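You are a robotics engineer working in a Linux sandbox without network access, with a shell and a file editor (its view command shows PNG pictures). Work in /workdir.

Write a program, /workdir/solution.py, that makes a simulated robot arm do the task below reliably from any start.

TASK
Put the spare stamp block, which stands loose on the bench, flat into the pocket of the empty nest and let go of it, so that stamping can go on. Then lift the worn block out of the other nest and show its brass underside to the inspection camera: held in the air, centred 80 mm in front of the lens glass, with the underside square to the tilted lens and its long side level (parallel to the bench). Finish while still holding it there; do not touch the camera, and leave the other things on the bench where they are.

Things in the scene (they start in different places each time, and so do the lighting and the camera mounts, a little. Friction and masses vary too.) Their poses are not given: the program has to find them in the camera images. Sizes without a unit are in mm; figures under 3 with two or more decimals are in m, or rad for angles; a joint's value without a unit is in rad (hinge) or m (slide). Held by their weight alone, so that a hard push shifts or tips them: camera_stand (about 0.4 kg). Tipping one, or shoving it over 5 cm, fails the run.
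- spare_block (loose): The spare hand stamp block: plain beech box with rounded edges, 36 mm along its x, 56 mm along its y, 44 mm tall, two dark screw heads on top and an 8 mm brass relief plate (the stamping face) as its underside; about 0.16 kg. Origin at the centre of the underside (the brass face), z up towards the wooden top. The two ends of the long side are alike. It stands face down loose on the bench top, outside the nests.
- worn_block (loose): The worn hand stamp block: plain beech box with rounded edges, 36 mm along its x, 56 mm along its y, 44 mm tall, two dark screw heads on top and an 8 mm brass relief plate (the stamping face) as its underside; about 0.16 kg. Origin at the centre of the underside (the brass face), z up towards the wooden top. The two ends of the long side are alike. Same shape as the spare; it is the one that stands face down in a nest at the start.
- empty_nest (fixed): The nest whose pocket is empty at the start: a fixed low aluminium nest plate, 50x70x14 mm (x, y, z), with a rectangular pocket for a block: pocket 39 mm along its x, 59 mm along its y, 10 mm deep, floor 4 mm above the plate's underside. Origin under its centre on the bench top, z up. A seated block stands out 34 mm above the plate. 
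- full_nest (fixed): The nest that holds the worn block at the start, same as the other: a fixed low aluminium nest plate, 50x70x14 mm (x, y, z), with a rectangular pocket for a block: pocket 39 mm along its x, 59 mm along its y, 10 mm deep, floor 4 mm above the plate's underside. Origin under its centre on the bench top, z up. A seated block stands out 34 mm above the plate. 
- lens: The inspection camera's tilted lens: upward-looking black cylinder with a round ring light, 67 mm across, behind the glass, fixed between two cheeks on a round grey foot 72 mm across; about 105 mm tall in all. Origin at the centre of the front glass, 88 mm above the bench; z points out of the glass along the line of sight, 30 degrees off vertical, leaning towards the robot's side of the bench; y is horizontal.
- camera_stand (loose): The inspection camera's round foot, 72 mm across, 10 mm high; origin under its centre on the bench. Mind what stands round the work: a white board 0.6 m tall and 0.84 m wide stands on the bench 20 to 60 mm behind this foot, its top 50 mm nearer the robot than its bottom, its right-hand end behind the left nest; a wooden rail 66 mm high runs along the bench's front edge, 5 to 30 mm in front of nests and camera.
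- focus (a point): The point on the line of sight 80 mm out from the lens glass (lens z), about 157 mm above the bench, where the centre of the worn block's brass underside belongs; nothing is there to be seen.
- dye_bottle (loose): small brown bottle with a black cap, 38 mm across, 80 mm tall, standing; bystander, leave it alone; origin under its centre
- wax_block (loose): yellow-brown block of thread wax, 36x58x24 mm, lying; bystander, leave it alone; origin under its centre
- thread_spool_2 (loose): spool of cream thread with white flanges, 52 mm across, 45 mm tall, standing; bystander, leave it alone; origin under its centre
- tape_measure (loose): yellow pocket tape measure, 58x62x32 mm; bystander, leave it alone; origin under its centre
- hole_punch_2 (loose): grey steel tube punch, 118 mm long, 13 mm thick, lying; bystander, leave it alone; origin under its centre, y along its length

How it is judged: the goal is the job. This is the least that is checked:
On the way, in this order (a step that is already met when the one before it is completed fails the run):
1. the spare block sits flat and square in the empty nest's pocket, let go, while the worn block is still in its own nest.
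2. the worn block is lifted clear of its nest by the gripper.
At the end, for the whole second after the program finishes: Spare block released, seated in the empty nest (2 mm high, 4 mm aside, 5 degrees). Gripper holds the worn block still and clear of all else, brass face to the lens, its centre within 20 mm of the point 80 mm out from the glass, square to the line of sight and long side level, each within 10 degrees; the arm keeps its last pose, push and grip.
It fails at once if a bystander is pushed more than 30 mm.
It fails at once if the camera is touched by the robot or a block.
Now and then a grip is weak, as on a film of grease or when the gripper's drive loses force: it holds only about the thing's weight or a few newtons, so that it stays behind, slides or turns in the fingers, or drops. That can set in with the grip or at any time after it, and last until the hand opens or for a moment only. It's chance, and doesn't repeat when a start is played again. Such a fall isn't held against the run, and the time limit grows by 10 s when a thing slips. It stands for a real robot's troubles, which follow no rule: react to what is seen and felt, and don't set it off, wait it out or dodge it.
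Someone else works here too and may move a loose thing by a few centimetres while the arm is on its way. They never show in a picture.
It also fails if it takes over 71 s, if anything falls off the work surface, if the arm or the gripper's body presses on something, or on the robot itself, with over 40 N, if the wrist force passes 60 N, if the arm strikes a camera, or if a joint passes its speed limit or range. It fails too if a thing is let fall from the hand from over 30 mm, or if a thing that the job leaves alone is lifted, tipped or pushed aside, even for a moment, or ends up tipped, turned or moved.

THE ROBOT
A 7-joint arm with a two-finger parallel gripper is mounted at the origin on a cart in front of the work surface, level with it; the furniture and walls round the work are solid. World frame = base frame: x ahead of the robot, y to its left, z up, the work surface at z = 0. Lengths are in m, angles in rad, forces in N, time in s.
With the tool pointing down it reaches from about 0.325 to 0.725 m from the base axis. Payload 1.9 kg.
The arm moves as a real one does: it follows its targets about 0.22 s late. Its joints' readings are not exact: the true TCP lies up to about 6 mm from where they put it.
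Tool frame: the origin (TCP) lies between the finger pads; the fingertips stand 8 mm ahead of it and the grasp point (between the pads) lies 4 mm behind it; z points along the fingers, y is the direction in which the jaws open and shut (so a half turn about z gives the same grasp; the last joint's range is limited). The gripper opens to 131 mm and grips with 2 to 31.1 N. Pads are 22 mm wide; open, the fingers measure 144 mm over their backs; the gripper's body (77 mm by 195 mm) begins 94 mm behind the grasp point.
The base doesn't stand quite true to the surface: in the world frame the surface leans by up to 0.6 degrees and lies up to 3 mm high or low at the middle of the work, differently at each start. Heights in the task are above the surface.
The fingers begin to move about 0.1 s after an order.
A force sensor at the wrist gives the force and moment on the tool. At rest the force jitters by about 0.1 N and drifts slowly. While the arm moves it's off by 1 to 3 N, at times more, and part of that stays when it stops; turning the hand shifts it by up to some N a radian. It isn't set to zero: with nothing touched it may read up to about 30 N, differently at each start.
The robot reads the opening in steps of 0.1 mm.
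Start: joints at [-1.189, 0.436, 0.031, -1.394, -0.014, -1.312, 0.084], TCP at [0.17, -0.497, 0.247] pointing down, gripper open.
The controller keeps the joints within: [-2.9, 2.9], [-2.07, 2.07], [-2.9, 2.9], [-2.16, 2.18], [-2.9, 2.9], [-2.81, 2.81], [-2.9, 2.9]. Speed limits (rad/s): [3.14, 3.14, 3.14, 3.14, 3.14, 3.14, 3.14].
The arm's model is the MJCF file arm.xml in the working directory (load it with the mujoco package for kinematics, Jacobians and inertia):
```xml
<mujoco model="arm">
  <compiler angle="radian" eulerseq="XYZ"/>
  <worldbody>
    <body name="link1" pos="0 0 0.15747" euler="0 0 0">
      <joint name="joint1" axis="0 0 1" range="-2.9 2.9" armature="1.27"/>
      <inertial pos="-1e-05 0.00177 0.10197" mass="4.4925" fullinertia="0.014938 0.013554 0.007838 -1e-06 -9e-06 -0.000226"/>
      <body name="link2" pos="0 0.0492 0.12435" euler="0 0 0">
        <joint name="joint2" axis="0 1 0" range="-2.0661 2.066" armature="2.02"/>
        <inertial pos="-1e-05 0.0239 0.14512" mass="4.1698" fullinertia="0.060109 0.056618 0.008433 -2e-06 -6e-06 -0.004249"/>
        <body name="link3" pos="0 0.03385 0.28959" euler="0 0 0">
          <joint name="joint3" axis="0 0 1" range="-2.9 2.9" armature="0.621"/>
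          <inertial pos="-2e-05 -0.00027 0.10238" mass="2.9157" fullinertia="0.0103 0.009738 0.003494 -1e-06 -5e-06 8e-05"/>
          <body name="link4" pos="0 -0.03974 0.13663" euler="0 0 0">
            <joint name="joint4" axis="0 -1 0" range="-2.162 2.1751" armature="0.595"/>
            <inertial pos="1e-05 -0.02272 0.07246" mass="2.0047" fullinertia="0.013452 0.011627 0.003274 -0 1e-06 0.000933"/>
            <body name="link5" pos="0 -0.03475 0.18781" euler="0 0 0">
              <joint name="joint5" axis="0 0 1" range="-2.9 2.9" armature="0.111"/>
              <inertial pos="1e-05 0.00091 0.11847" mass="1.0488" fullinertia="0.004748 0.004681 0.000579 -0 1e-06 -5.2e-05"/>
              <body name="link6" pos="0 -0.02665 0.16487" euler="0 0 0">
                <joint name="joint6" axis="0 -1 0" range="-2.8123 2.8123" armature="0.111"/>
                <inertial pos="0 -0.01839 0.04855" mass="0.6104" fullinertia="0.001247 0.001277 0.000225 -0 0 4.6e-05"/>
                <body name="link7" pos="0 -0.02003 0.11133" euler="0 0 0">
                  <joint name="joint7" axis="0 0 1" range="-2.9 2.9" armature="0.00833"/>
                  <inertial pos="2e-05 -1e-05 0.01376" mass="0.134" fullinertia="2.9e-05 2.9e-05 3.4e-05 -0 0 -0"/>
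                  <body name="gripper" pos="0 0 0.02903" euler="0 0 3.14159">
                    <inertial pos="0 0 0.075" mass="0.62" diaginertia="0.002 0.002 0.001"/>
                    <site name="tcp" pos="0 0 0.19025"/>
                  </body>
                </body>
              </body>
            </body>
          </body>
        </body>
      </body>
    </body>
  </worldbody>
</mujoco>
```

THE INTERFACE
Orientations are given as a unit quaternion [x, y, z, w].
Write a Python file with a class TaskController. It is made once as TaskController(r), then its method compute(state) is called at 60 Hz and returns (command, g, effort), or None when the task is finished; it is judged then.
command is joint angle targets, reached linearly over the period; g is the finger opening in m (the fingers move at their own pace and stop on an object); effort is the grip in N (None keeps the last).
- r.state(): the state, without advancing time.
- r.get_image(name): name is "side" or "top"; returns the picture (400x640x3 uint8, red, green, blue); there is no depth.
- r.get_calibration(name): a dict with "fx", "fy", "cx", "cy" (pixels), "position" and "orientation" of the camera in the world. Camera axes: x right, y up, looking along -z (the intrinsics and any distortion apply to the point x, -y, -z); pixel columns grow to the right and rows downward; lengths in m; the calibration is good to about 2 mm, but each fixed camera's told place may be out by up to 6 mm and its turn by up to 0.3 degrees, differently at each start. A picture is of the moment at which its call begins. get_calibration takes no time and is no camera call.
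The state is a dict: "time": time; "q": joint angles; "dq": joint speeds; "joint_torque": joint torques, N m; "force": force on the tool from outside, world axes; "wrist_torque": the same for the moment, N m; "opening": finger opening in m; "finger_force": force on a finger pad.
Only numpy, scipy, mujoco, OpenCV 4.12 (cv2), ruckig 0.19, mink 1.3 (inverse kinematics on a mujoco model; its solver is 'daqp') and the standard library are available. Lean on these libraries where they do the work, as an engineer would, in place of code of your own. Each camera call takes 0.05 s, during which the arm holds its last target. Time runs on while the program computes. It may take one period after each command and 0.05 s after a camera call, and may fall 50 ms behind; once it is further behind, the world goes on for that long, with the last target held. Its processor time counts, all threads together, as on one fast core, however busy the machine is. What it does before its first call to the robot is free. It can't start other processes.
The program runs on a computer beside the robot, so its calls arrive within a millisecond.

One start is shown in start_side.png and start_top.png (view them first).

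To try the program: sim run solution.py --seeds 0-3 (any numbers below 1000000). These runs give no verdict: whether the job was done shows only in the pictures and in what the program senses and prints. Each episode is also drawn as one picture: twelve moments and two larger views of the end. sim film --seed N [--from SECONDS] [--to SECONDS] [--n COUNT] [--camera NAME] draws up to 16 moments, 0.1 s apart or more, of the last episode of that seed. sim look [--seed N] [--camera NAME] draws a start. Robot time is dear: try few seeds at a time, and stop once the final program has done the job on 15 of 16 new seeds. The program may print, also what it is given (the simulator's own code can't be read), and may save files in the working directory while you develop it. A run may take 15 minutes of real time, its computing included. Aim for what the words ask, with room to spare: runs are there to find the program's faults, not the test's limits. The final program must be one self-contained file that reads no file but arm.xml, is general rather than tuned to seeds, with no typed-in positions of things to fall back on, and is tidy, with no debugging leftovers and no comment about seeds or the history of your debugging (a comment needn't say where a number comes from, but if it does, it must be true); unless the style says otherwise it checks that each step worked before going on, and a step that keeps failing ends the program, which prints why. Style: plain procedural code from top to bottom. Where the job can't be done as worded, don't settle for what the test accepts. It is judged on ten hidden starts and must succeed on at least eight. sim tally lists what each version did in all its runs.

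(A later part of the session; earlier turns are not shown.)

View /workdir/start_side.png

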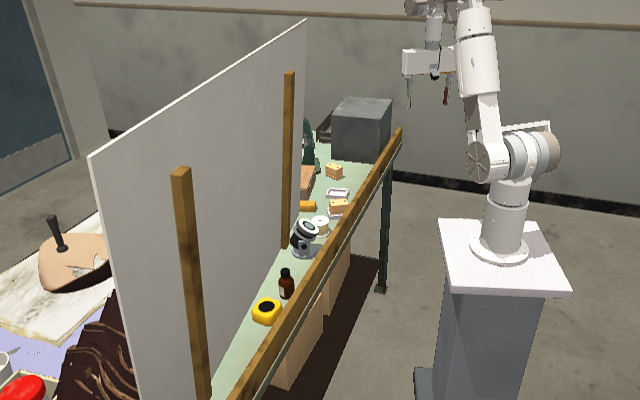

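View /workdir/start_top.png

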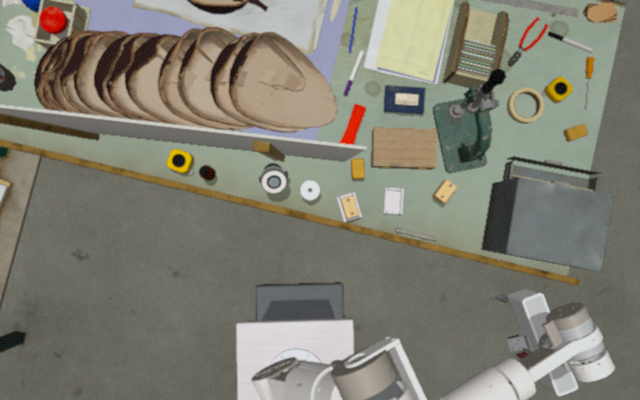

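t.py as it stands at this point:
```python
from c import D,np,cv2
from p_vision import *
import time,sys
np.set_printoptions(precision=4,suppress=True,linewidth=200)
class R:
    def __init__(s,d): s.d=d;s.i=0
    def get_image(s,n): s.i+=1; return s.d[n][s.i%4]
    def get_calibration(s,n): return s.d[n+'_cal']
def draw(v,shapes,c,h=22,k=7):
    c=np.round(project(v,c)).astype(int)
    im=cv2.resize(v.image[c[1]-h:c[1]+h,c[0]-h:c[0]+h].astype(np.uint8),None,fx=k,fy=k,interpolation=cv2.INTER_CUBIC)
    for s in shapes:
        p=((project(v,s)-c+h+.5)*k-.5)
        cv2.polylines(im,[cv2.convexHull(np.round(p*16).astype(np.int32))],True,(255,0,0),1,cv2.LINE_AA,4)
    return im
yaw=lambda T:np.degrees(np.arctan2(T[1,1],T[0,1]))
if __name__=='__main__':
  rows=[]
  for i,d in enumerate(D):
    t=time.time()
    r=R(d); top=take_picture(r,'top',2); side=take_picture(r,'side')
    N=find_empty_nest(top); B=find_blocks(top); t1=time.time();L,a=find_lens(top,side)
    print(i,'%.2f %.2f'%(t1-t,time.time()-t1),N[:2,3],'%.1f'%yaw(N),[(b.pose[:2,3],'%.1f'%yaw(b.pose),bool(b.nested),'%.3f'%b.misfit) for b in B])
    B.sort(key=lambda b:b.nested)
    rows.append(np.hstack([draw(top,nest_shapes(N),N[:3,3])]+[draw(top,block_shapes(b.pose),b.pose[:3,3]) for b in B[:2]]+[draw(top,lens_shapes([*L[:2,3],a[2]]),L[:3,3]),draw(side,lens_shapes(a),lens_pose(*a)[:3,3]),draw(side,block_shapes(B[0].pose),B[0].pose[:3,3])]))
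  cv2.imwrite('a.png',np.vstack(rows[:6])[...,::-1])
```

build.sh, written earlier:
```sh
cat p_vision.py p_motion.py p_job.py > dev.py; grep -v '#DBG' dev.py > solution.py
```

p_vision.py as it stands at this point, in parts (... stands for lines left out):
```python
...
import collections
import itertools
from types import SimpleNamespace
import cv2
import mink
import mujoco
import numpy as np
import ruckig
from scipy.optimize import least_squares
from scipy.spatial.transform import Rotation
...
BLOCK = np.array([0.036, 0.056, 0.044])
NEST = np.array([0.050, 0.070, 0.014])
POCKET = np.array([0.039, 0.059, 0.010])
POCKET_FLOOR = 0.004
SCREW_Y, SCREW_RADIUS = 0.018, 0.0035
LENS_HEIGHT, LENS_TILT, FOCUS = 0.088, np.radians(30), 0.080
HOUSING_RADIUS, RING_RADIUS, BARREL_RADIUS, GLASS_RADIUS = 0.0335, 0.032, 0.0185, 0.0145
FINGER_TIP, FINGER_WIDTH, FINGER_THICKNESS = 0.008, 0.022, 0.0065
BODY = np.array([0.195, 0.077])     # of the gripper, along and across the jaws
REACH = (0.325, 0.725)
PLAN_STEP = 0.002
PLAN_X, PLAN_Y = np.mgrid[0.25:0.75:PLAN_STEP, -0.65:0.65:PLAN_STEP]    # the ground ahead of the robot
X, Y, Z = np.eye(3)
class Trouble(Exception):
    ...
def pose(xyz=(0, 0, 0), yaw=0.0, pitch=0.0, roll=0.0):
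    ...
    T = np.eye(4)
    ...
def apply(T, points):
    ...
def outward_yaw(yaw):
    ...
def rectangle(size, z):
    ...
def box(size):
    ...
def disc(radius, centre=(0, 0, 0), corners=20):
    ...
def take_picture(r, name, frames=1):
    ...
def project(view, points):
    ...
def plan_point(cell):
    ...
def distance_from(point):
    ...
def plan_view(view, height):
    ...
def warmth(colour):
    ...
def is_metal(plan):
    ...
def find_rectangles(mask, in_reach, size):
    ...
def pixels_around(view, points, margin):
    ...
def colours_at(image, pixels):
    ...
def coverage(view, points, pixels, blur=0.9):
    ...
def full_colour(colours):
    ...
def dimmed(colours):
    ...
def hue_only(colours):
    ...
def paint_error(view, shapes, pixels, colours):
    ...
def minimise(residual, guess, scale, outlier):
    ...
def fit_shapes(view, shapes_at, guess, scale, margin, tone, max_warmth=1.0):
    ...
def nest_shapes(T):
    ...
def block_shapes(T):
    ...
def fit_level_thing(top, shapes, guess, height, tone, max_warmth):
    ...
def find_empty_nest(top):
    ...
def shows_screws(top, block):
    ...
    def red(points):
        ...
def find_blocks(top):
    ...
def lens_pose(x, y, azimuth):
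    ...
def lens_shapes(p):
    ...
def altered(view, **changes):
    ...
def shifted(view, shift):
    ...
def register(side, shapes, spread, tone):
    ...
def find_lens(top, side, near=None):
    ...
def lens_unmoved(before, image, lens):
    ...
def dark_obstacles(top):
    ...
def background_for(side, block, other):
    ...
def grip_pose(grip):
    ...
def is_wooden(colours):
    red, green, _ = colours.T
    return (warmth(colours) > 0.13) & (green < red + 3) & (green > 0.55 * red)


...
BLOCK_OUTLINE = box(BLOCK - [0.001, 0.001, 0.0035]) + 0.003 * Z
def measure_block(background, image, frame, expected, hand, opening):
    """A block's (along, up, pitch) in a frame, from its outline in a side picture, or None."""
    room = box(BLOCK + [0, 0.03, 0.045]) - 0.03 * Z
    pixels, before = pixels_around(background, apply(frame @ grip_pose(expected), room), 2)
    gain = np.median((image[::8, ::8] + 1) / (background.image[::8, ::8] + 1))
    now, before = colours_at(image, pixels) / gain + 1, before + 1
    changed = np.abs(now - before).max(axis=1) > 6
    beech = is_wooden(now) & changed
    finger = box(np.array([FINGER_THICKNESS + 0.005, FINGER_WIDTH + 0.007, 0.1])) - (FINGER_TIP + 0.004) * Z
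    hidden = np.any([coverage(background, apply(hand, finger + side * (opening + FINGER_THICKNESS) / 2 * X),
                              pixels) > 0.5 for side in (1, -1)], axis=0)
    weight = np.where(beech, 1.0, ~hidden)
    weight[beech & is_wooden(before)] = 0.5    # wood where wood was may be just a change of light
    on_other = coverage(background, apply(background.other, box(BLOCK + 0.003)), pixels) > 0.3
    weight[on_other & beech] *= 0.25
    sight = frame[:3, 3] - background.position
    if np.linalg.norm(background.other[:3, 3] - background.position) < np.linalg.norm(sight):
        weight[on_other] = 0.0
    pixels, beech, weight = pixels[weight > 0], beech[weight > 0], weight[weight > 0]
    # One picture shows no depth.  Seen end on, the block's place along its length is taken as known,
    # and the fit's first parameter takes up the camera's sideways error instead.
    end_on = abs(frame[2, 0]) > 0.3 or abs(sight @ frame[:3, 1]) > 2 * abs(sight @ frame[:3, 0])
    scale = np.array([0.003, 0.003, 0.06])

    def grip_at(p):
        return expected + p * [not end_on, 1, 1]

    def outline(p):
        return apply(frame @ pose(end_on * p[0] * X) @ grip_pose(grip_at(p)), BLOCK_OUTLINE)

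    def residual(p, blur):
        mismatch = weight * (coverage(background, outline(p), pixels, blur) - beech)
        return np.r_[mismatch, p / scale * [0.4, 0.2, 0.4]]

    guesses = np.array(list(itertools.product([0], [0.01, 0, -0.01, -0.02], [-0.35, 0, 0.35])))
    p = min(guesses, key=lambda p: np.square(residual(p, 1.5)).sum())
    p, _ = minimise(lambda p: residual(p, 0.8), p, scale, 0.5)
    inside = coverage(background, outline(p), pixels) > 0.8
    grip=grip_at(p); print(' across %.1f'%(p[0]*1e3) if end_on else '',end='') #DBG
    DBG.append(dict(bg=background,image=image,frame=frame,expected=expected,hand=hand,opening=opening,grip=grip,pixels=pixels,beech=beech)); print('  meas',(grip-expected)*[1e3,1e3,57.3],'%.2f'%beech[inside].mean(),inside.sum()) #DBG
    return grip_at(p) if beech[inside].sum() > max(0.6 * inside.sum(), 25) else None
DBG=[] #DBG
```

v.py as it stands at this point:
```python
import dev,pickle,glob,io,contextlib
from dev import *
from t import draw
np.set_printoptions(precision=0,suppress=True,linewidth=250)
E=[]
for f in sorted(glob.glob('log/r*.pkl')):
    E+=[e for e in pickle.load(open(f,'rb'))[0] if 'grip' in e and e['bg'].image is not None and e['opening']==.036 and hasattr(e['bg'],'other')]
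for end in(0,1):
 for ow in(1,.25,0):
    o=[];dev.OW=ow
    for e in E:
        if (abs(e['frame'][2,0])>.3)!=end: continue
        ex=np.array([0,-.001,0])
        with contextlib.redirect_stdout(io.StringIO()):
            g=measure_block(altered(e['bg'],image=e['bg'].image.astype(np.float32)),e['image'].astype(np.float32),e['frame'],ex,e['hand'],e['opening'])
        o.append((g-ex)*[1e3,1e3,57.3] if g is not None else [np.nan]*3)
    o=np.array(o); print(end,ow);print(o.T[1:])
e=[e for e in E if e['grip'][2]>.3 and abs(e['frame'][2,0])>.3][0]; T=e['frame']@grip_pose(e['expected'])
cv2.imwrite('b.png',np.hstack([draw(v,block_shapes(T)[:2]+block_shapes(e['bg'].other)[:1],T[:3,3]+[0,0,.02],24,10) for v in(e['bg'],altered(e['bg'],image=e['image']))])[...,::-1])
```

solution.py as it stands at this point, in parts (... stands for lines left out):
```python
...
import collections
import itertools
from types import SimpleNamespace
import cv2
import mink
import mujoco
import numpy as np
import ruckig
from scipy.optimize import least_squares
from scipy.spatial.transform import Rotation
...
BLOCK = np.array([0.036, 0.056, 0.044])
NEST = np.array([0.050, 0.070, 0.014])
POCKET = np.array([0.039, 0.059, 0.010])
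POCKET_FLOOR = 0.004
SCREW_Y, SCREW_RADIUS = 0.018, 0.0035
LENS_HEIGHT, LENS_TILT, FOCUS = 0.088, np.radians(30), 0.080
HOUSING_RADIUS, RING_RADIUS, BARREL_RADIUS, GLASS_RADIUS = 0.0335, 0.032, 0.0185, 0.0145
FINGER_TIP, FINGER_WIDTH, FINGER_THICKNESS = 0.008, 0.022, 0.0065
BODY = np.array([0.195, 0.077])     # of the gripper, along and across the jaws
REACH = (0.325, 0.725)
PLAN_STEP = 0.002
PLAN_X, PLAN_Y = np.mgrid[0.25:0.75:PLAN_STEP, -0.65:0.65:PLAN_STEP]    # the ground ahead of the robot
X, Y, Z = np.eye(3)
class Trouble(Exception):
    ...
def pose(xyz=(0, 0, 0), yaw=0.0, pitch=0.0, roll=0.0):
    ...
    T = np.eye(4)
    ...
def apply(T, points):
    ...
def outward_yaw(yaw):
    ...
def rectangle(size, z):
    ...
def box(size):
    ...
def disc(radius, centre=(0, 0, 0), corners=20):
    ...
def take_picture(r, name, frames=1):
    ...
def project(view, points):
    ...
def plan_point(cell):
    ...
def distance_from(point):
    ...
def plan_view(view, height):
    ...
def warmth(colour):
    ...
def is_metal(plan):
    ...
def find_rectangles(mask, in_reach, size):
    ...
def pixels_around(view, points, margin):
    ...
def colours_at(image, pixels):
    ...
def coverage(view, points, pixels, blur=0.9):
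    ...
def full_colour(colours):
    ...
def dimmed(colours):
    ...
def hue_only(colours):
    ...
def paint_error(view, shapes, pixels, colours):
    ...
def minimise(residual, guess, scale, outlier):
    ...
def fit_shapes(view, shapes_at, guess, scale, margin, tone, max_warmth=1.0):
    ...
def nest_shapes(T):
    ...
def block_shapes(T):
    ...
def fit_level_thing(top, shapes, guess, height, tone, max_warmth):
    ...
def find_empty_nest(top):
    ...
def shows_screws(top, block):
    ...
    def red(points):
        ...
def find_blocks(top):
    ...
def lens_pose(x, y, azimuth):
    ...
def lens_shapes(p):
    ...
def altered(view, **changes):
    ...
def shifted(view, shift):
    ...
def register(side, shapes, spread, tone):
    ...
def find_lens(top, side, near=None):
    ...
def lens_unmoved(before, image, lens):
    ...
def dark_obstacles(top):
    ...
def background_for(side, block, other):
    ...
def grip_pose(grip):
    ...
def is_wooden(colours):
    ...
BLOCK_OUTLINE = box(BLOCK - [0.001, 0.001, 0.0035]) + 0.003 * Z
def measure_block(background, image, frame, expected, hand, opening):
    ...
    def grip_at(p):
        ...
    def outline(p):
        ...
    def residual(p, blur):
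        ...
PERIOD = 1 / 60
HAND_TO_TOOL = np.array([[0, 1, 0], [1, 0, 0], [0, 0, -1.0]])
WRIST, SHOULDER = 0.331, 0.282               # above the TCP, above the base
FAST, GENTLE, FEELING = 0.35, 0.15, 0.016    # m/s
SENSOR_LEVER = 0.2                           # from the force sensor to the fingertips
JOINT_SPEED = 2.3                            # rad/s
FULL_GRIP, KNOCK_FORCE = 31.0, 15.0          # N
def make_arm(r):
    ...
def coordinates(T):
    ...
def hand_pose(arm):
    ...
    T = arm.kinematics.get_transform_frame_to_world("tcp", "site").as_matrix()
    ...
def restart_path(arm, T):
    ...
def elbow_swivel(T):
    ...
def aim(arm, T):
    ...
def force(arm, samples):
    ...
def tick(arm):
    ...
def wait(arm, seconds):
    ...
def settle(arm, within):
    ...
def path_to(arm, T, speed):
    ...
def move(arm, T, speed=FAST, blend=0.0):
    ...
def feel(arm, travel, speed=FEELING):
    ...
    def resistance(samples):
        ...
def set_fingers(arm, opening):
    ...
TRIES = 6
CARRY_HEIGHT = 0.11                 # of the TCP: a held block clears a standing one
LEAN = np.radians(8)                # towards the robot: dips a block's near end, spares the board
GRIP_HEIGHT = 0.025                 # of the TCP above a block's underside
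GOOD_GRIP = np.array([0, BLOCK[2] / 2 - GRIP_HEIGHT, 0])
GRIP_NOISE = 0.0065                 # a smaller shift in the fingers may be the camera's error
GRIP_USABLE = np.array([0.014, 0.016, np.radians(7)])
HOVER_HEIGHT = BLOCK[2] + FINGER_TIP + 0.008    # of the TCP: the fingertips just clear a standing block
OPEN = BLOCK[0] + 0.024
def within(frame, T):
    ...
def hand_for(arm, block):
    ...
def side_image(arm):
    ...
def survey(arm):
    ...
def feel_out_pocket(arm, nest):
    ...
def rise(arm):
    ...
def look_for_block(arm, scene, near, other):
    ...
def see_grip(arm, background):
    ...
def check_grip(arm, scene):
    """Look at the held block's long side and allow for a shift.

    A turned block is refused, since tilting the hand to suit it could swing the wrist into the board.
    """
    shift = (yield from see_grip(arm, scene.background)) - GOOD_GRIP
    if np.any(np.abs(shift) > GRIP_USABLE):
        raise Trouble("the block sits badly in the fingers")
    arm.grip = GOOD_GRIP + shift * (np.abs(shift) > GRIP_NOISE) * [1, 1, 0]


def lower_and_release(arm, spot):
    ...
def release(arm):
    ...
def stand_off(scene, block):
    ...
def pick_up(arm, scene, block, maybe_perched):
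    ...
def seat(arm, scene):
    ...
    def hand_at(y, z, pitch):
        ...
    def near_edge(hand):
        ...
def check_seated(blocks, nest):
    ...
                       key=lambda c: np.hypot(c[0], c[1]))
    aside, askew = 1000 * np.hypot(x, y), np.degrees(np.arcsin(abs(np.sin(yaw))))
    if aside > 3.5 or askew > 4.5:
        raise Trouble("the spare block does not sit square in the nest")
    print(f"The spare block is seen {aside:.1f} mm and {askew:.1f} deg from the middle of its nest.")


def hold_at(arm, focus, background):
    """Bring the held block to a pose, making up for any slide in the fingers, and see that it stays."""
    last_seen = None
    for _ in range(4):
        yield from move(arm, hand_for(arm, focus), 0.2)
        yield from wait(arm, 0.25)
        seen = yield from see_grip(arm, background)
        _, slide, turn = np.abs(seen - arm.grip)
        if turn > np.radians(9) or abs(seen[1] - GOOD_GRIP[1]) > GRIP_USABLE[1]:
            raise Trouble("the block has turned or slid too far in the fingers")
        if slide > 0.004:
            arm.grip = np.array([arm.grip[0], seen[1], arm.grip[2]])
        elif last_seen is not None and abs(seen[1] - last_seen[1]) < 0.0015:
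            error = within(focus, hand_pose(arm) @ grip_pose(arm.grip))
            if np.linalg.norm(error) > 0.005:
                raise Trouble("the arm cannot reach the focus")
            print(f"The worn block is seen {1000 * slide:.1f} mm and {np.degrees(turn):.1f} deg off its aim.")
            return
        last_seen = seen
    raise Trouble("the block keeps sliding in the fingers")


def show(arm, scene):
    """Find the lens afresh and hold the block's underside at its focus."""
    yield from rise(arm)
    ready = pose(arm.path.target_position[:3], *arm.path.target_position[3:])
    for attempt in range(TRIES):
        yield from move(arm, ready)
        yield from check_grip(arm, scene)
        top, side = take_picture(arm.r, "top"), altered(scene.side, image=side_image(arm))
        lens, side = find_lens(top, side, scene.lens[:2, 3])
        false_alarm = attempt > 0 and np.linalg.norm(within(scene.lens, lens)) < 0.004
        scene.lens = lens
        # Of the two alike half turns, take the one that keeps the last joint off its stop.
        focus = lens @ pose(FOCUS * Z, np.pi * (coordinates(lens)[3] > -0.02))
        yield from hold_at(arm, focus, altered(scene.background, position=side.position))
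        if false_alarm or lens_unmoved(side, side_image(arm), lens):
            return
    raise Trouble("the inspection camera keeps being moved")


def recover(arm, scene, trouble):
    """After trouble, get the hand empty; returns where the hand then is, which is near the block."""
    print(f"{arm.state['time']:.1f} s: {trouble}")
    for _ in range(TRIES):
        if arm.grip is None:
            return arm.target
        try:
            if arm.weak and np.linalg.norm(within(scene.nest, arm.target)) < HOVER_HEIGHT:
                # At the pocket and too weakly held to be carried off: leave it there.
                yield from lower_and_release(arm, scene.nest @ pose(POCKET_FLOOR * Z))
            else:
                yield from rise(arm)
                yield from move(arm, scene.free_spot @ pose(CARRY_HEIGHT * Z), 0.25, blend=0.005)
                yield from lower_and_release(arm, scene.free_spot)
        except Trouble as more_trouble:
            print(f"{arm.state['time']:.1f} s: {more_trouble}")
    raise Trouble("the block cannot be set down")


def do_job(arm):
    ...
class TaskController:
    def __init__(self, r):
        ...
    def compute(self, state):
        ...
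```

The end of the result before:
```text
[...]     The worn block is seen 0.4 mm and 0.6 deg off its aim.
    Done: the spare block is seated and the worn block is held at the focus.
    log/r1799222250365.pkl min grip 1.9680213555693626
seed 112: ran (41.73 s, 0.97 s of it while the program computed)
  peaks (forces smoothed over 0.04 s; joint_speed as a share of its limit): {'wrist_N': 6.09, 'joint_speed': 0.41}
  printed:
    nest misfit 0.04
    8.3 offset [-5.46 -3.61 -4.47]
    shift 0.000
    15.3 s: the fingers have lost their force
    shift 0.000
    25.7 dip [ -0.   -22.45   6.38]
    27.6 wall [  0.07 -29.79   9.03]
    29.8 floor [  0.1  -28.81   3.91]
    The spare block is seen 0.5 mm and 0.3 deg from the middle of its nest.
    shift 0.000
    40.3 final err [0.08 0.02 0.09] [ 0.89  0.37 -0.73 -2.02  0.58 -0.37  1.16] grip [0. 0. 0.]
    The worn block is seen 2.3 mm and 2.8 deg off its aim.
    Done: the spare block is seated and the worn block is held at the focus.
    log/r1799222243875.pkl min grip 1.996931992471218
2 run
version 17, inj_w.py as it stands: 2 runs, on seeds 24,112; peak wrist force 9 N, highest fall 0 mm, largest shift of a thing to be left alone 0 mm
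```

```bash
cd /workdir; sim run solution.py --seeds 200-207 | grep -v -E "drawn|printed"; sim run solution.py --seeds 208-215 | grep -v -E "drawn|printed"; sim tally solution.py | tail -1; ls pics | tail -20
```

```text
seed 200: ran (34.16 s, 0.86 s of it while the program computed)
  peaks (forces smoothed over 0.04 s; joint_speed as a share of its limit): {'wrist_N': 8.84, 'joint_speed': 0.51}
    The spare block is seen 0.4 mm and 0.0 deg from the middle of its nest.
    The worn block is seen 2.6 mm and 4.6 deg off its aim.
    Done: the spare block is seated and the worn block is held at the focus.
seed 201: ran (35.16 s, 0.94 s of it while the program computed)
  peaks (forces smoothed over 0.04 s; joint_speed as a share of its limit): {'wrist_N': 7.13, 'joint_speed': 0.48}
    The spare block is seen 0.3 mm and 0.1 deg from the middle of its nest.
    The worn block is seen 2.5 mm and 0.5 deg off its aim.
    Done: the spare block is seated and the worn block is held at the focus.
seed 202: ran (34.23 s, 0.81 s of it while the program computed)
  peaks (forces smoothed over 0.04 s; joint_speed as a share of its limit): {'wrist_N': 6.91, 'joint_speed': 0.5}
    The spare block is seen 0.2 mm and 0.3 deg from the middle of its nest.
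    The worn block is seen 2.0 mm and 2.1 deg off its aim.
    Done: the spare block is seated and the worn block is held at the focus.
seed 203: ran (34.44 s, 0.96 s of it while the program computed)
  peaks (forces smoothed over 0.04 s; joint_speed as a share of its limit): {'wrist_N': 8.52, 'joint_speed': 0.48}; upsets: ['spare_block was moved 23 mm at 1.9 s']
    The spare block is seen 0.6 mm and 0.7 deg from the middle of its nest.
    The worn block is seen 2.0 mm and 1.8 deg off its aim.
    Done: the spare block is seated and the worn block is held at the focus.
seed 204: ran (38.29 s, 0.91 s of it while the program computed)
  peaks (forces smoothed over 0.04 s; joint_speed as a share of its limit): {'wrist_N': 6.92, 'joint_speed': 0.5}
    The spare block is seen 1.3 mm and 0.2 deg from the middle of its nest.
    The worn block is seen 2.5 mm and 1.2 deg off its aim.
    The worn block is seen 2.5 mm and 1.6 deg off its aim.
    Done: the spare block is seated and the worn block is held at the focus.
seed 205: ran (34.71 s, 0.79 s of it while the program computed)
  peaks (forces smoothed over 0.04 s; joint_speed as a share of its limit): {'wrist_N': 7.45, 'joint_speed': 0.43}; upsets: ['spare_block was moved 21 mm at 1.5 s']
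    The spare block is seen 1.0 mm and 0.1 deg from the middle of its nest.
    The worn block is seen 0.0 mm and 2.8 deg off its aim.
    Done: the spare block is seated and the worn block is held at the focus.
seed 206: ran (34.24 s, 1.01 s of it while the program computed)
  peaks (forces smoothed over 0.04 s; joint_speed as a share of its limit): {'wrist_N': 8.54, 'joint_speed': 0.53}; upsets: ['spare_block was moved 22 mm at 1.8 s']
    The spare block is seen 0.3 mm and 0.0 deg from the middle of its nest.
    The worn block is seen 0.9 mm and 2.3 deg off its aim.
    Done: the spare block is seated and the worn block is held at the focus.
seed 207: ran (41.13 s, 0.96 s of it while the program computed)
  peaks (forces smoothed over 0.04 s; joint_speed as a share of its limit): {'wrist_N': 8.95, 'joint_speed': 0.5}; upsets: ['spare_block was moved 16 mm at 1.3 s']
    The spare block is seen 0.5 mm and 0.2 deg from the middle of its nest.
    29.8 s: the fingers have lost their force
    The worn block is seen 2.1 mm and 4.8 deg off its aim.
    Done: the spare block is seated and the worn block is held at the focus.
8 run
seed 208: ran (33.97 s, 0.87 s of it while the program computed)
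  peaks (forces smoothed over 0.04 s; joint_speed as a share of its limit): {'wrist_N': 6.41, 'joint_speed': 0.34}
    The spare block is seen 0.5 mm and 0.4 deg from the middle of its nest.
    The worn block is seen 0.5 mm and 8.9 deg off its aim.
    Done: the spare block is seated and the worn block is held at the focus.
seed 209: stopped at 71.00 s: out of time (71.0 s, 1.51 s of it while the program computed)
  peaks (forces smoothed over 0.04 s; joint_speed as a share of its limit): {'wrist_N': 8.36, 'joint_speed': 0.51}
    16.3 s: the block sits badly in the fingers
    29.0 s: the block sits badly in the fingers
    41.8 s: the block sits badly in the fingers
    54.5 s: the block sits badly in the fingers
    67.3 s: the block sits badly in the fingers
seed 210: stopped at 71.00 s: out of time (71.0 s, 1.34 s of it while the program computed)
  peaks (forces smoothed over 0.04 s; joint_speed as a share of its limit): {'wrist_N': 8.69, 'joint_speed': 0.51}; upsets: ['spare_block was moved 23 mm at 3.5 s']
    15.9 s: the block sits badly in the fingers
    28.7 s: the block sits badly in the fingers
    41.5 s: the block sits badly in the fingers
    The spare block is seen 1.2 mm and 0.1 deg from the middle of its nest.
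seed 211: ran (41.5 s, 0.98 s of it while the program computed)
  peaks (forces smoothed over 0.04 s; joint_speed as a share of its limit): {'wrist_N': 7.48, 'joint_speed': 0.45}; upsets: ['spare_block was moved 22 mm at 1.7 s']
    The spare block is seen 0.7 mm and 0.3 deg from the middle of its nest.
    30.1 s: the fingers have lost their force
    The worn block is seen 1.4 mm and 3.8 deg off its aim.
    Done: the spare block is seated and the worn block is held at the focus.
seed 212: ran (34.93 s, 0.93 s of it while the program computed)
  peaks (forces smoothed over 0.04 s; joint_speed as a share of its limit): {'wrist_N': 7.46, 'joint_speed': 0.36}
    The spare block is seen 0.6 mm and 0.2 deg from the middle of its nest.
    The worn block is seen 2.6 mm and 1.2 deg off its aim.
    Done: the spare block is seated and the worn block is held at the focus.
seed 213: ran (35.38 s, 0.98 s of it while the program computed)
  peaks (forces smoothed over 0.04 s; joint_speed as a share of its limit): {'wrist_N': 8.19, 'joint_speed': 0.41}
    The spare block is seen 0.9 mm and 0.3 deg from the middle of its nest.
    The worn block is seen 3.3 mm and 3.0 deg off its aim.
    Done: the spare block is seated and the worn block is held at the focus.
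seed 214: ran (47.27 s, 1.05 s of it while the program computed)
  peaks (forces smoothed over 0.04 s; joint_speed as a share of its limit): {'wrist_N': 7.29, 'joint_speed': 0.52}; upsets: ['spare_block was moved 24 mm at 1.4 s']
    The spare block is seen 0.5 mm and 0.7 deg from the middle of its nest.
    29.7 s: the block sits badly in the fingers
    The worn block is seen 0.3 mm and 1.3 deg off its aim.
    Done: the spare block is seated and the worn block is held at the focus.
seed 215: ran (34.73 s, 0.84 s of it while the program computed)
  peaks (forces smoothed over 0.04 s; joint_speed as a share of its limit): {'wrist_N': 6.51, 'joint_speed': 0.56}; upsets: ['spare_block was moved 25 mm at 1.4 s']
    The spare block is seen 1.2 mm and 0.0 deg from the middle of its nest.
    The worn block is seen 1.3 mm and 2.6 deg off its aim.
    Done: the spare block is seated and the worn block is held at the focus.
8 run
version 18, solution.py as it stands: 16 runs, on seeds 200-215; peak wrist force 9 N, highest fall 0 mm, largest shift of a thing to be left alone 0 mm
film_63_112.png
film_63_24.png
film_71_200.png
film_71_201.png
film_71_202.png
film_71_203.png
film_71_204.png
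film_71_205.png
film_71_206.png
film_71_207.png
film_79_208.png
film_79_209.png
film_79_210.png
film_79_211.png
film_79_212.png
film_79_213.png
film_79_214.png
film_79_215.png
part_0_34.png
part_1_112.png
```

```bash
cd /workdir; sed 's/^TRIES = 6/TRIES = 1/' dev.py > dev1.py; sim run dev1.py --seeds 208,209,210,214 | grep -E "^seed|meas|log/|s: " | grep -v drawn | tee o1; cat > v.py <<'E'
from dev import *
import pickle,re
from t import draw
out=[]
for f in re.findall(r'log/r\d+.pkl',open('o1').read()):
    E=[e for e in pickle.load(open(f,'rb'))[0] if 'grip' in e]
    e=max(E,key=lambda e:abs(e['grip'][2]))
    T=e['frame']@grip_pose(e['expected']);T2=e['frame']@grip_pose(e['grip']); v=altered(e['bg'],image=e['image']); m=altered(v,image=v.image*0+128); m.image[e['pixels'][:,1],e['pixels'][:,0]]=e['beech'][:,None]*255
    c=T[:3,3]+[0,0,.02]
    out.append(np.hstack([draw(e['bg'],block_shapes(e['bg'].other)[:1],c,22,9),draw(v,[],c,22,9),draw(v,block_shapes(T)[:2],c,22,9),draw(m,block_shapes(T2)[:2],c,22,9)]))
cv2.imwrite('b.png',np.vstack(out)[...,::-1])
E
python v.py
```

View /workdir/b.png

```text
seed 208: ran (34.25 s, 0.83 s of it while the program computed)
      meas [ 0.01 -1.23  1.47] 0.99 192
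    14.3 F 30.9  meas [-0.32 -1.53  2.22] 1.00 146
    15.8 F 30.9  meas [-0.02 -0.93  0.62] 1.00 176
    28.9 F 30.9  meas [-0.07 -0.45 -0.88] 0.98 170
    29.7 F 30.9  meas [-0.49  1.56  0.47] 0.99 172
    31.9 F 30.9 across -0.8  meas [ 0.   -3.89  4.44] 0.98 325
    32.3 F 30.9 across -0.9  meas [ 0.   -4.07  4.27] 0.98 325
    32.8 F 30.9 across -1.2  meas [0.   0.8  0.79] 0.98 332
    log/r1799222619187.pkl min grip 30.873436331748962
seed 209: ran (21.79 s, 0.69 s of it while the program computed)
      meas [-0.03  1.87  2.12] 1.00 193
    14.3 F 31.0  meas [-3.4   4.63  4.56] 1.00 170
    16.3 F 31.0  meas [  2.12  10.3  -33.78] 0.97 174
    16.3 s: the block sits badly in the fingers
    log/r1799222601400.pkl min grip 30.950281620025635
seed 210: ran (34.5 s, 0.78 s of it while the program computed)
  peaks (forces smoothed over 0.04 s; joint_speed as a share of its limit): {'wrist_N': 8.69, 'joint_speed': 0.5}; upsets: ['spare_block was moved 23 mm at 3.4 s']
      meas [0.37 1.64 0.11] 0.99 190
    13.9 F 31.0  meas [-0.56  2.01  4.11] 1.00 164
    15.9 F 31.0  meas [ 0.1   2.22 -1.25] 0.97 190
    29.0 F 31.0  meas [-0.25 -0.11  2.35] 1.00 154
    29.8 F 31.0  meas [-0.25  0.72  2.56] 1.00 164
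    32.8 F 31.0 across -1.7  meas [ 0.    1.93 -5.69] 0.99 388
    33.1 F 31.0 across -1.9  meas [ 0.    1.85 -4.82] 0.99 393
    log/r1799222635275.pkl min grip 30.971767902374268
seed 214: ran (35.53 s, 0.76 s of it while the program computed)
  peaks (forces smoothed over 0.04 s; joint_speed as a share of its limit): {'wrist_N': 7.29, 'joint_speed': 0.5}; upsets: ['spare_block was moved 24 mm at 1.4 s']
      meas [-1.06  0.52 -0.67] 0.99 182
    14.2 F 30.9  meas [-1.79  2.64  4.  ] 1.00 155
    15.8 F 30.9  meas [-0.47  2.18 -0.03] 1.00 170
    28.9 F 30.9  meas [-2.64  0.5  -0.46] 1.00 174
    29.7 F 30.9  meas [-1.11 13.05 -8.06] 0.93 153
    29.7 s: the block sits badly in the fingers
    log/r1799222616908.pkl min grip 30.905277729034424
```

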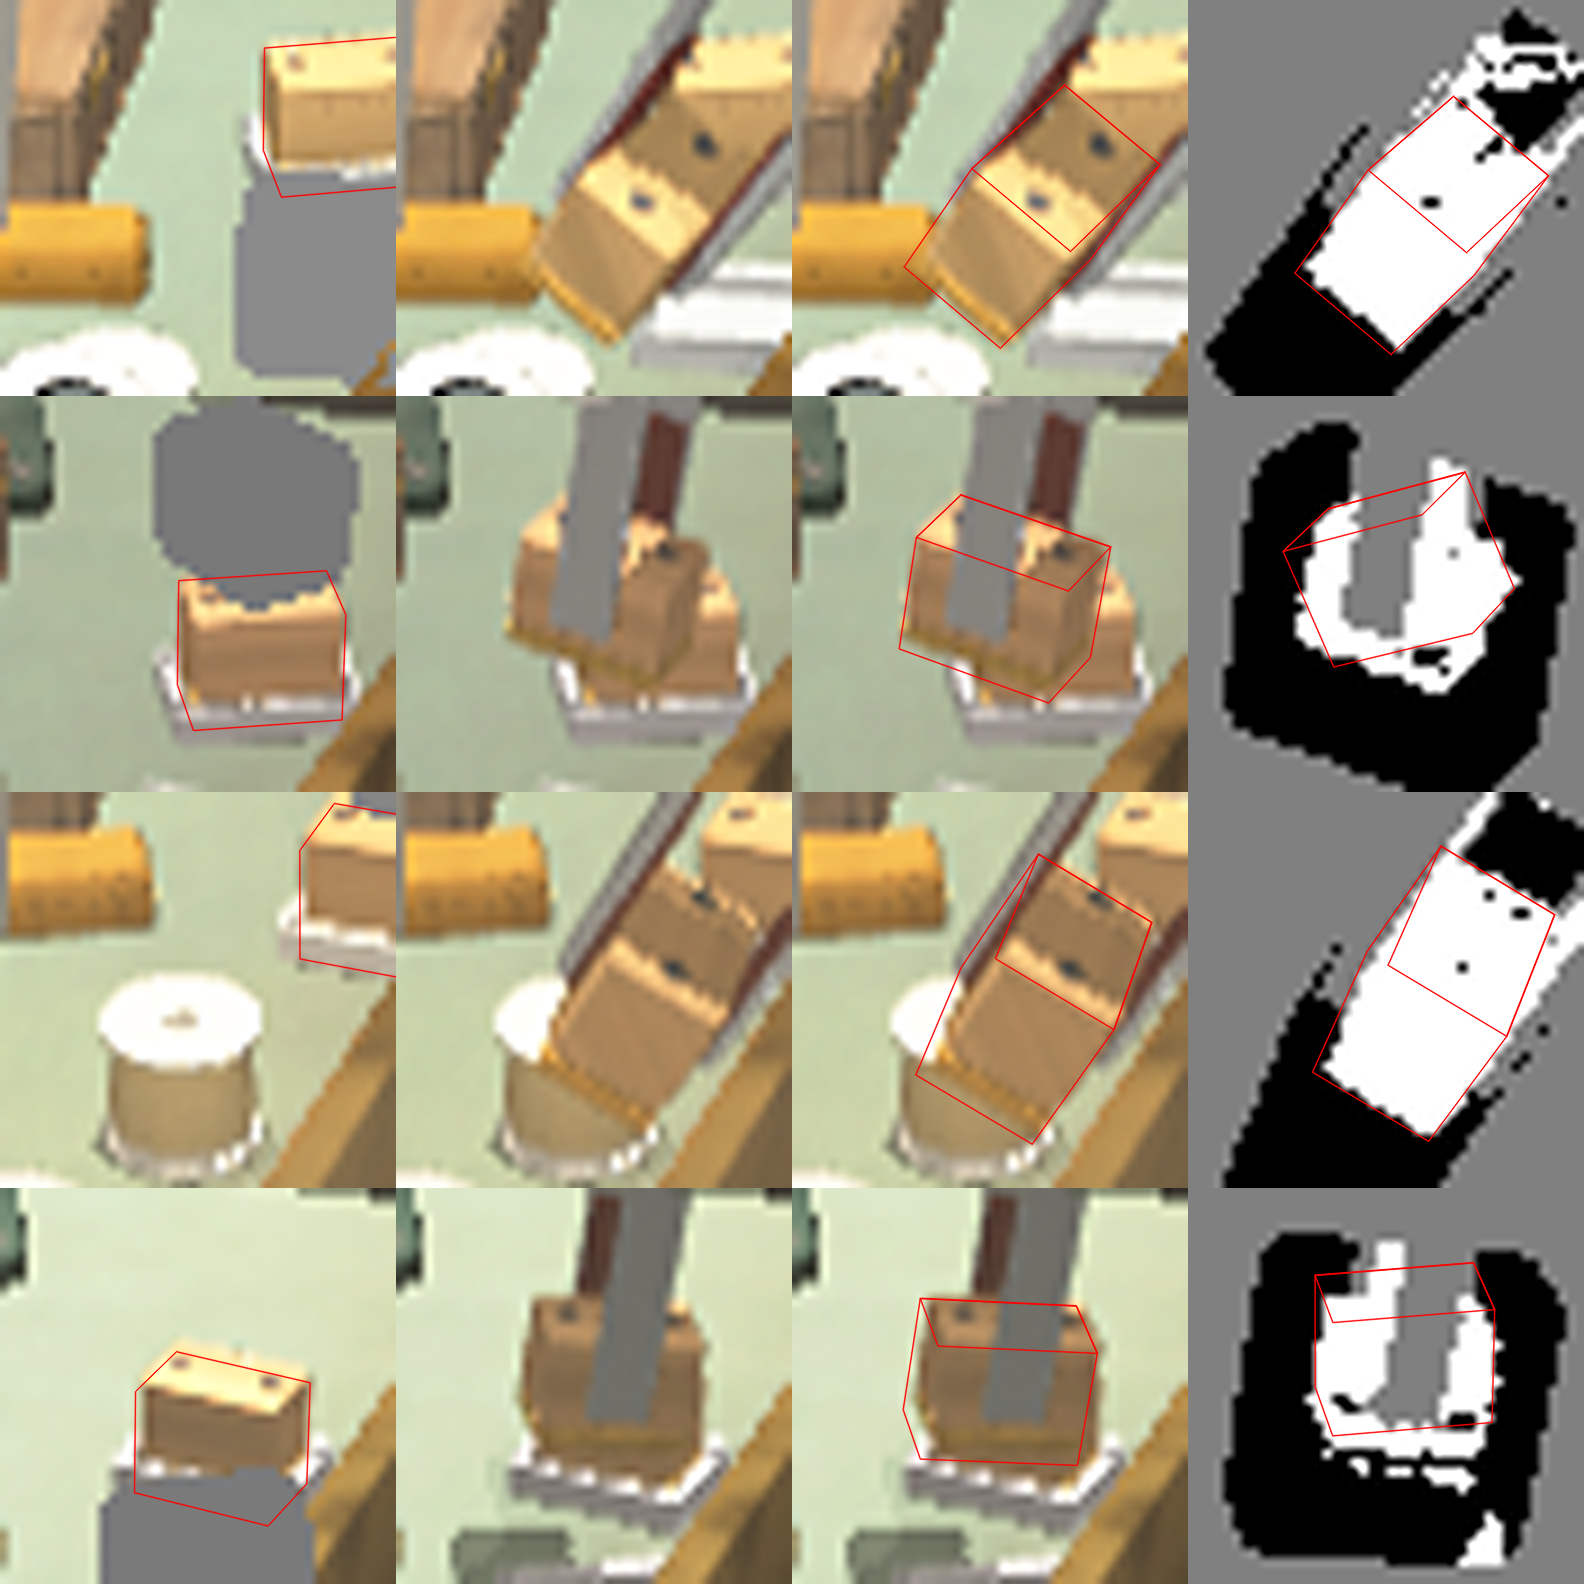

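```bash
cd /workdir; cp dev.py old.py; python - <<'E'
s=open('p_vision.py').read()
s=s.replace('''    red, green, _ = colours.T
    return (warmth(colours) > 0.13) & (green < red + 3) & (green > 0.55 * red)''','''    """Beech, brass and the rail, but not the red finger pads."""
    red, green, blue = colours.T
    return (warmth(colours) > 0.13) & (green < red + 3) & (green - blue > 0.33 * (red - blue))''')
s=s.replace("    weight[on_other & beech] *= 0.25\n","    weight[on_other] = np.where(beech, W1 * is_wooden(before), W2 * weight)[on_other]\n").replace("DBG=[] #DBG","DBG=[];W1=.5;W2=1 #DBG")
open('p_vision.py','w').write(s)
E
sh build.sh; cat > v.py <<'E'
import dev,old,pickle,glob,io,contextlib
from dev import *
np.set_printoptions(precision=1,suppress=True,linewidth=250)
E=[]
for f in sorted(glob.glob('log/r*.pkl')):
    if any(k in f for k in('1721502','1718927','1722107','1731676')): 
        E+=[e for e in pickle.load(open(f,'rb'))[0] if 'grip' in e and abs(e['frame'][2,0])>.3]; continue
    E+=[e for e in pickle.load(open(f,'rb'))[0] if 'grip' in e and e['bg'].image is not None and e['opening']==.036 and hasattr(e['bg'],'other')]
print(len(E))
for end in(0,1):
 for m,w1,w2 in((old,0,0),(dev,.15,1),(dev,.4,1),(dev,.6,1),(dev,.4,.5),(dev,.6,.6),(dev,.8,.8),(dev,0,0)):
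  dev.W1,dev.W2=w1,w2; txt=''
  for dp in(0,.2):
    o=[]
    for e in E:
        if (abs(e['frame'][2,0])>.3)!=end: continue
        ex=np.array([0,-.003 if e['expected'][1]<-.002 else -.001,dp])
        with contextlib.redirect_stdout(io.StringIO()):
            g=m.measure_block(altered(e['bg'],image=e['bg'].image.astype(np.float32)),e['image'].astype(np.float32),e['frame'],ex,e['hand'],e['opening'])
        o.append((g-ex)*[1e3,1e3,57.3] if g is not None else [np.nan]*3)
    o=np.array(o); txt+=(' dz %s'%np.percentile(o[:,1],[0,5,50,95,100]) if not dp else '')+' pitch %s'%np.percentile(o[:,2],[0,5,50,95,100])
  print(end,m.__name__,w1,w2,txt)
E
python v.py
```

```text
bash:  3507 Killed                     python v.py
```

```bash
cd /workdir; cat > ex.py <<'E'
import pickle,glob,numpy as np
from dev import altered
E=[];seen=set()
for f in sorted(glob.glob('log/r*.pkl')):
    inj=any(k in f for k in('1721502','1718927','1722107','1731676'))
    for e in pickle.load(open(f,'rb'))[0]:
        if 'grip' in e and e['bg'].image is not None and e['opening']==.036 and hasattr(e['bg'],'other') and (not inj or abs(e['frame'][2,0])>.3):
            c=lambda im:np.ascontiguousarray(im[:300,:450]).astype(np.uint8)
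            E.append(dict(e,image=c(e['image']),bg=altered(e['bg'],image=c(e['bg'].image)),pixels=None,beech=None,f=f))
pickle.dump(E,open('E.pk','wb')); print(len(E))
E
free -m | head -2; python ex.py && python - <<'E'
s=open('v.py').read()
a=s.index("E=[]");b=s.index("print(len(E))")
open('v.py','w').write(s[:a]+"E=pickle.load(open('E.pk','rb'))\n"+s[b:].replace("        o.append(","        m.DBG.clear()\n        o.append("))
E
python v.py
```

```text
               total        used        free      shared  buff/cache   available
Mem:            8009         429        7697          13          45        7580
79
79
0 old 0 0  dz [-4.1 -2.4  0.4  4.4 13. ] pitch [-33.8  -2.7   0.6   4.1   6.5] pitch [-45.4 -12.1 -10.   -4.   22.8]
0 dev 0.15 1  dz [-4.1 -2.4  0.3  3.3  4.5] pitch [-2.7 -1.5  0.5  4.   6.6] pitch [-14.  -11.9 -10.   -4.7  19.7]
0 dev 0.4 1  dz [-3.8 -2.4  0.1  3.3  4.1] pitch [-2.7 -1.1  0.5  4.   6.6] pitch [-14.  -12.  -10.1  -4.7   9. ]
0 dev 0.6 1  dz [-3.5 -2.4 -0.   2.8  6.2] pitch [-2.7 -1.2  0.5  3.6  4.2] pitch [-14.  -12.  -10.1  -4.7  -1.8]
0 dev 0.4 0.5  dz [-3.7 -2.4  0.1  2.6  4.1] pitch [-2.7 -1.4  0.8  4.  16.5] pitch [-14.  -12.1  -9.8  -4.7   5.8]
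0 dev 0.6 0.6  dz [-3.4 -2.4  0.   2.7  4.5] pitch [-2.7 -1.3  0.8  4.   8.1] pitch [-14.  -12.1  -9.9  -4.7   1.1]
0 dev 0.8 0.8  dz [-3.1 -2.5 -0.   2.6  7. ] pitch [-2.7 -1.2  0.7  3.7  4.2] pitch [-14.  -11.8 -10.1  -4.7  -1.6]
0 dev 0 0  dz [-4.  -2.6 -0.1  2.6  4.3] pitch [-2.7 -2.1  0.6  4.  21.6] pitch [-14.  -12.5 -10.   -4.3  14.8]
1 old 0 0  dz [-6.9 -6.2 -2.8  6.9  7.5] pitch [-5.7 -2.7  2.1  4.4  4.5] pitch [-16.5 -13.9  -7.9  -0.7   0.2]
1 dev 0.15 1  dz [-7.1 -6.4 -2.8  6.8  7.4] pitch [-5.6 -2.8  1.4  4.9 10.7] pitch [-16.5 -14.   -8.5   0.9   1.5]
1 dev 0.4 1  dz [-6.8 -6.1 -2.7  6.8  7.4] pitch [-6.6 -3.3  1.5  4.4  4.7] pitch [-18.1 -14.3  -8.7  -4.3  -1.8]
1 dev 0.6 1  dz [-6.5 -6.  -2.4  6.9  7.4] pitch [-8.  -4.4  1.7  5.7  7. ] pitch [-19.3 -15.3  -9.2  -3.4  -0.6]
1 dev 0.4 0.5  dz [-6.3 -6.  -2.2  6.9  7.6] pitch [-7.6 -4.3  1.4  5.1  5.3] pitch [-18.7 -14.6  -9.2  -4.5  -2.4]
1 dev 0.6 0.6  dz [-6.2 -6.  -2.   6.9  7.5] pitch [-8.9 -6.   1.5  6.4  9.1] pitch [-20.1 -16.7  -9.2  -2.    1. ]
1 dev 0.8 0.8  dz [-6.1 -6.  -1.9  7.   7.5] pitch [-9.8 -6.7  1.9  8.8 14.4] pitch [-21.1 -17.7  -9.    0.1   3.6]
1 dev 0 0  dz [-6.3 -6.  -2.5  6.8  7.6] pitch [-6.4 -3.2  1.3  4.1  4.2] pitch [-17.4 -14.2  -8.4  -2.3  -1.2]
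```

```bash
cd /workdir; python - <<'E'
s=open('p_vision.py').read()
s=s.replace("DBG=[];W1=.5;W2=1 #DBG","DBG=[] #DBG")
s=s.replace('''    weight[on_other] = np.where(beech, W1 * is_wooden(before), W2 * weight)[on_other]
''','''    weight[on_other & beech & ~is_wooden(before)] = 0.0    # the other block, where it was painted out
''')
open('p_vision.py','w').write(s)
s=open('p_job.py').read()
s=s.replace('''    shift = (yield from see_grip(arm, scene.background)) - GOOD_GRIP
''','''    shift = (yield from see_grip(arm, scene.background)) - GOOD_GRIP
    if np.any(np.abs(shift) > [GRIP_NOISE, GRIP_NOISE, GRIP_USABLE[2]]):
        # Look again from higher up, where the other block is not behind it.
        yield from move(arm, pose(0.045 * Z) @ arm.target, GENTLE)
        shift = (yield from see_grip(arm, scene.background)) - GOOD_GRIP
''')
a=s.index("def hold_at"); b=s.index("def recover")
s=s[:a]+'''def hold_at(arm, focus, background):
    """Bring the held block to a pose, making up for any slide in the fingers, and see that it stays.

    Returns by how much it looks turned.
    """
    last_seen = None
    for _ in range(4):
        yield from move(arm, hand_for(arm, focus), 0.2)
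        yield from wait(arm, 0.25)
        seen = yield from see_grip(arm, background)
        if abs(seen[1] - GOOD_GRIP[1]) > GRIP_USABLE[1]:
            raise Trouble("the block has slid too far in the fingers")
        if abs(seen[1] - arm.grip[1]) > 0.004:
            arm.grip = np.array([arm.grip[0], seen[1], 0.0])
        elif last_seen is not None and abs(seen[1] - last_seen[1]) < 0.0015:
            error = within(focus, hand_pose(arm) @ grip_pose(arm.grip))
            print('%.1f final err'%arm.state['time'],error*1e3,arm.state['q'],'grip',(arm.grip-GOOD_GRIP)*[1e3,1e3,57.3]) #DBG
            if np.linalg.norm(error) > 0.005:
                raise Trouble("the arm cannot reach the focus")
            print(f"The worn block is seen {1000 * abs(seen[1] - arm.grip[1]):.1f} mm "
                  f"and {np.degrees(abs(seen[2])):.1f} deg off its aim.")
            return seen[2]
        last_seen = seen
    raise Trouble("the block keeps sliding in the fingers")


def show(arm, scene):
    """Find the lens afresh and hold the block's underside at its focus.

    If the block then looks turned or the lens moved, go back to where both are seen better.
    """
    yield from rise(arm)
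    ready = pose(arm.path.target_position[:3], *arm.path.target_position[3:])
    false_turn = 0.0
    for attempt in range(TRIES):
        yield from move(arm, ready, 0.2)
        yield from check_grip(arm, scene)
        top, side = take_picture(arm.r, "top"), altered(scene.side, image=side_image(arm))
        lens, side = find_lens(top, side, scene.lens[:2, 3])
        confirmed = attempt > 0 and np.linalg.norm(within(scene.lens, lens)) < 0.004
        scene.lens = lens
        # Of the two alike half turns, take the one that keeps the last joint off its stop.
        focus = lens @ pose(FOCUS * Z, np.pi * (coordinates(lens)[3] > -0.02))
        turn = yield from hold_at(arm, focus, altered(scene.background, position=side.position))
        square = min(abs(turn), abs(turn - false_turn)) < GRIP_USABLE[2]
        if square and (confirmed or lens_unmoved(side, side_image(arm), lens)):
            return
        false_turn = turn    # it only counts if check_grip finds the block straight
    raise Trouble("the block and the lens cannot be seen to be in line")


'''+s[b:]
open('p_job.py','w').write(s)
E
sh build.sh; awk 'length>112' solution.py; sim run dev.py --seeds 208,209,210,214 | grep -E "^seed|meas|s: |Done|seen|Error" | grep -v drawn
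```

```text
seed 208: ran (33.76 s, 0.88 s of it while the program computed)
      meas [ 0.   -1.28  1.48] 1.00 192
    14.3 F 30.9  meas [-0.31 -1.53  2.23] 1.00 146
    15.8 F 30.9  meas [-0.02 -0.87  0.56] 1.00 176
    The spare block is seen 0.5 mm and 0.4 deg from the middle of its nest.
    28.9 F 31.0  meas [ 0.01 -0.19 -0.37] 0.98 127
    29.7 F 31.0  meas [-0.3   0.76  0.39] 0.99 166
    32.0 F 31.0 across -0.7  meas [ 0.   -3.19 -2.14] 0.98 296
    32.3 F 31.0 across -0.8  meas [ 0.   -3.17 -1.13] 0.98 295
    The worn block is seen 3.2 mm and 1.1 deg off its aim.
    Done: the spare block is seated and the worn block is held at the focus.
seed 209: ran (42.05 s, 1.23 s of it while the program computed)
      meas [-0.19  1.75  1.58] 1.00 192
    14.3 F 31.0  meas [-3.02  3.89  3.16] 1.00 167
    16.2 F 31.0  meas [ 1.07  1.54 -0.39] 0.95 158
    The spare block is seen 0.7 mm and 0.2 deg from the middle of its nest.
    30.3 s: the fingers have lost their force
    36.8 F 30.9  meas [0.03 0.91 1.5 ] 1.00 161
    37.5 F 30.9  meas [-0.18  1.66 -0.73] 1.00 173
    40.3 F 30.9 across 1.2  meas [ 0.   -0.92 -6.07] 0.98 356
    40.6 F 30.9 across 1.2  meas [ 0.   -0.93 -3.66] 0.98 353
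    The worn block is seen 0.9 mm and 3.7 deg off its aim.
    Done: the spare block is seated and the worn block is held at the focus.
seed 210: ran (40.74 s, 0.99 s of it while the program computed)
  peaks (forces smoothed over 0.04 s; joint_speed as a share of its limit): {'wrist_N': 8.69, 'joint_speed': 0.5}; upsets: ['spare_block was moved 23 mm at 3.4 s']
      meas [0.35 1.63 0.14] 0.99 190
    14.0 F 31.0  meas [-0.52  1.89  4.05] 1.00 163
    15.9 F 31.0  meas [-0.3   1.49 -1.49] 0.95 157
    The spare block is seen 1.2 mm and 0.1 deg from the middle of its nest.
    29.1 F 31.0  meas [-0.28 -0.17  2.39] 1.00 154
    29.9 F 31.0  meas [-0.27  0.85  2.53] 1.00 164
    32.9 F 31.0 across -2.1  meas [ 0.    2.06 -7.7 ] 0.99 346
    33.2 F 31.0 across -2.0  meas [ 0.    2.02 -7.56] 0.99 351
    The worn block is seen 2.0 mm and 7.6 deg off its aim.
    36.0 F 31.0  meas [-0.17  0.53  2.86] 1.00 168
    39.0 F 31.0 across -2.1  meas [ 0.    2.08 -6.65] 0.99 346
    39.3 F 31.0 across -2.0  meas [ 0.    1.91 -7.  ] 0.99 351
    The worn block is seen 1.9 mm and 7.0 deg off its aim.
    Done: the spare block is seated and the worn block is held at the focus.
seed 214: ran (34.81 s, 0.96 s of it while the program computed)
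  peaks (forces smoothed over 0.04 s; joint_speed as a share of its limit): {'wrist_N': 7.29, 'joint_speed': 0.68}; upsets: ['spare_block was moved 24 mm at 1.4 s']
      meas [-1.22  0.42 -0.41] 0.99 186
    14.2 F 30.9  meas [-1.81  2.29  3.56] 1.00 153
    15.8 F 30.9  meas [-0.43  2.04  0.11] 1.00 170
    The spare block is seen 0.5 mm and 0.7 deg from the middle of its nest.
    29.0 F 30.9  meas [-2.84  0.88 -0.2 ] 1.00 116
    29.7 F 30.9  meas [-2.46  3.   -1.31] 0.93 153
    32.8 F 30.9 across 2.8  meas [ 0.   -5.79  4.33] 0.99 343
    33.4 F 30.9 across 2.9  meas [0.   0.53 2.96] 0.99 344
    The worn block is seen 0.5 mm and 3.0 deg off its aim.
    Done: the spare block is seated and the worn block is held at the focus.
```

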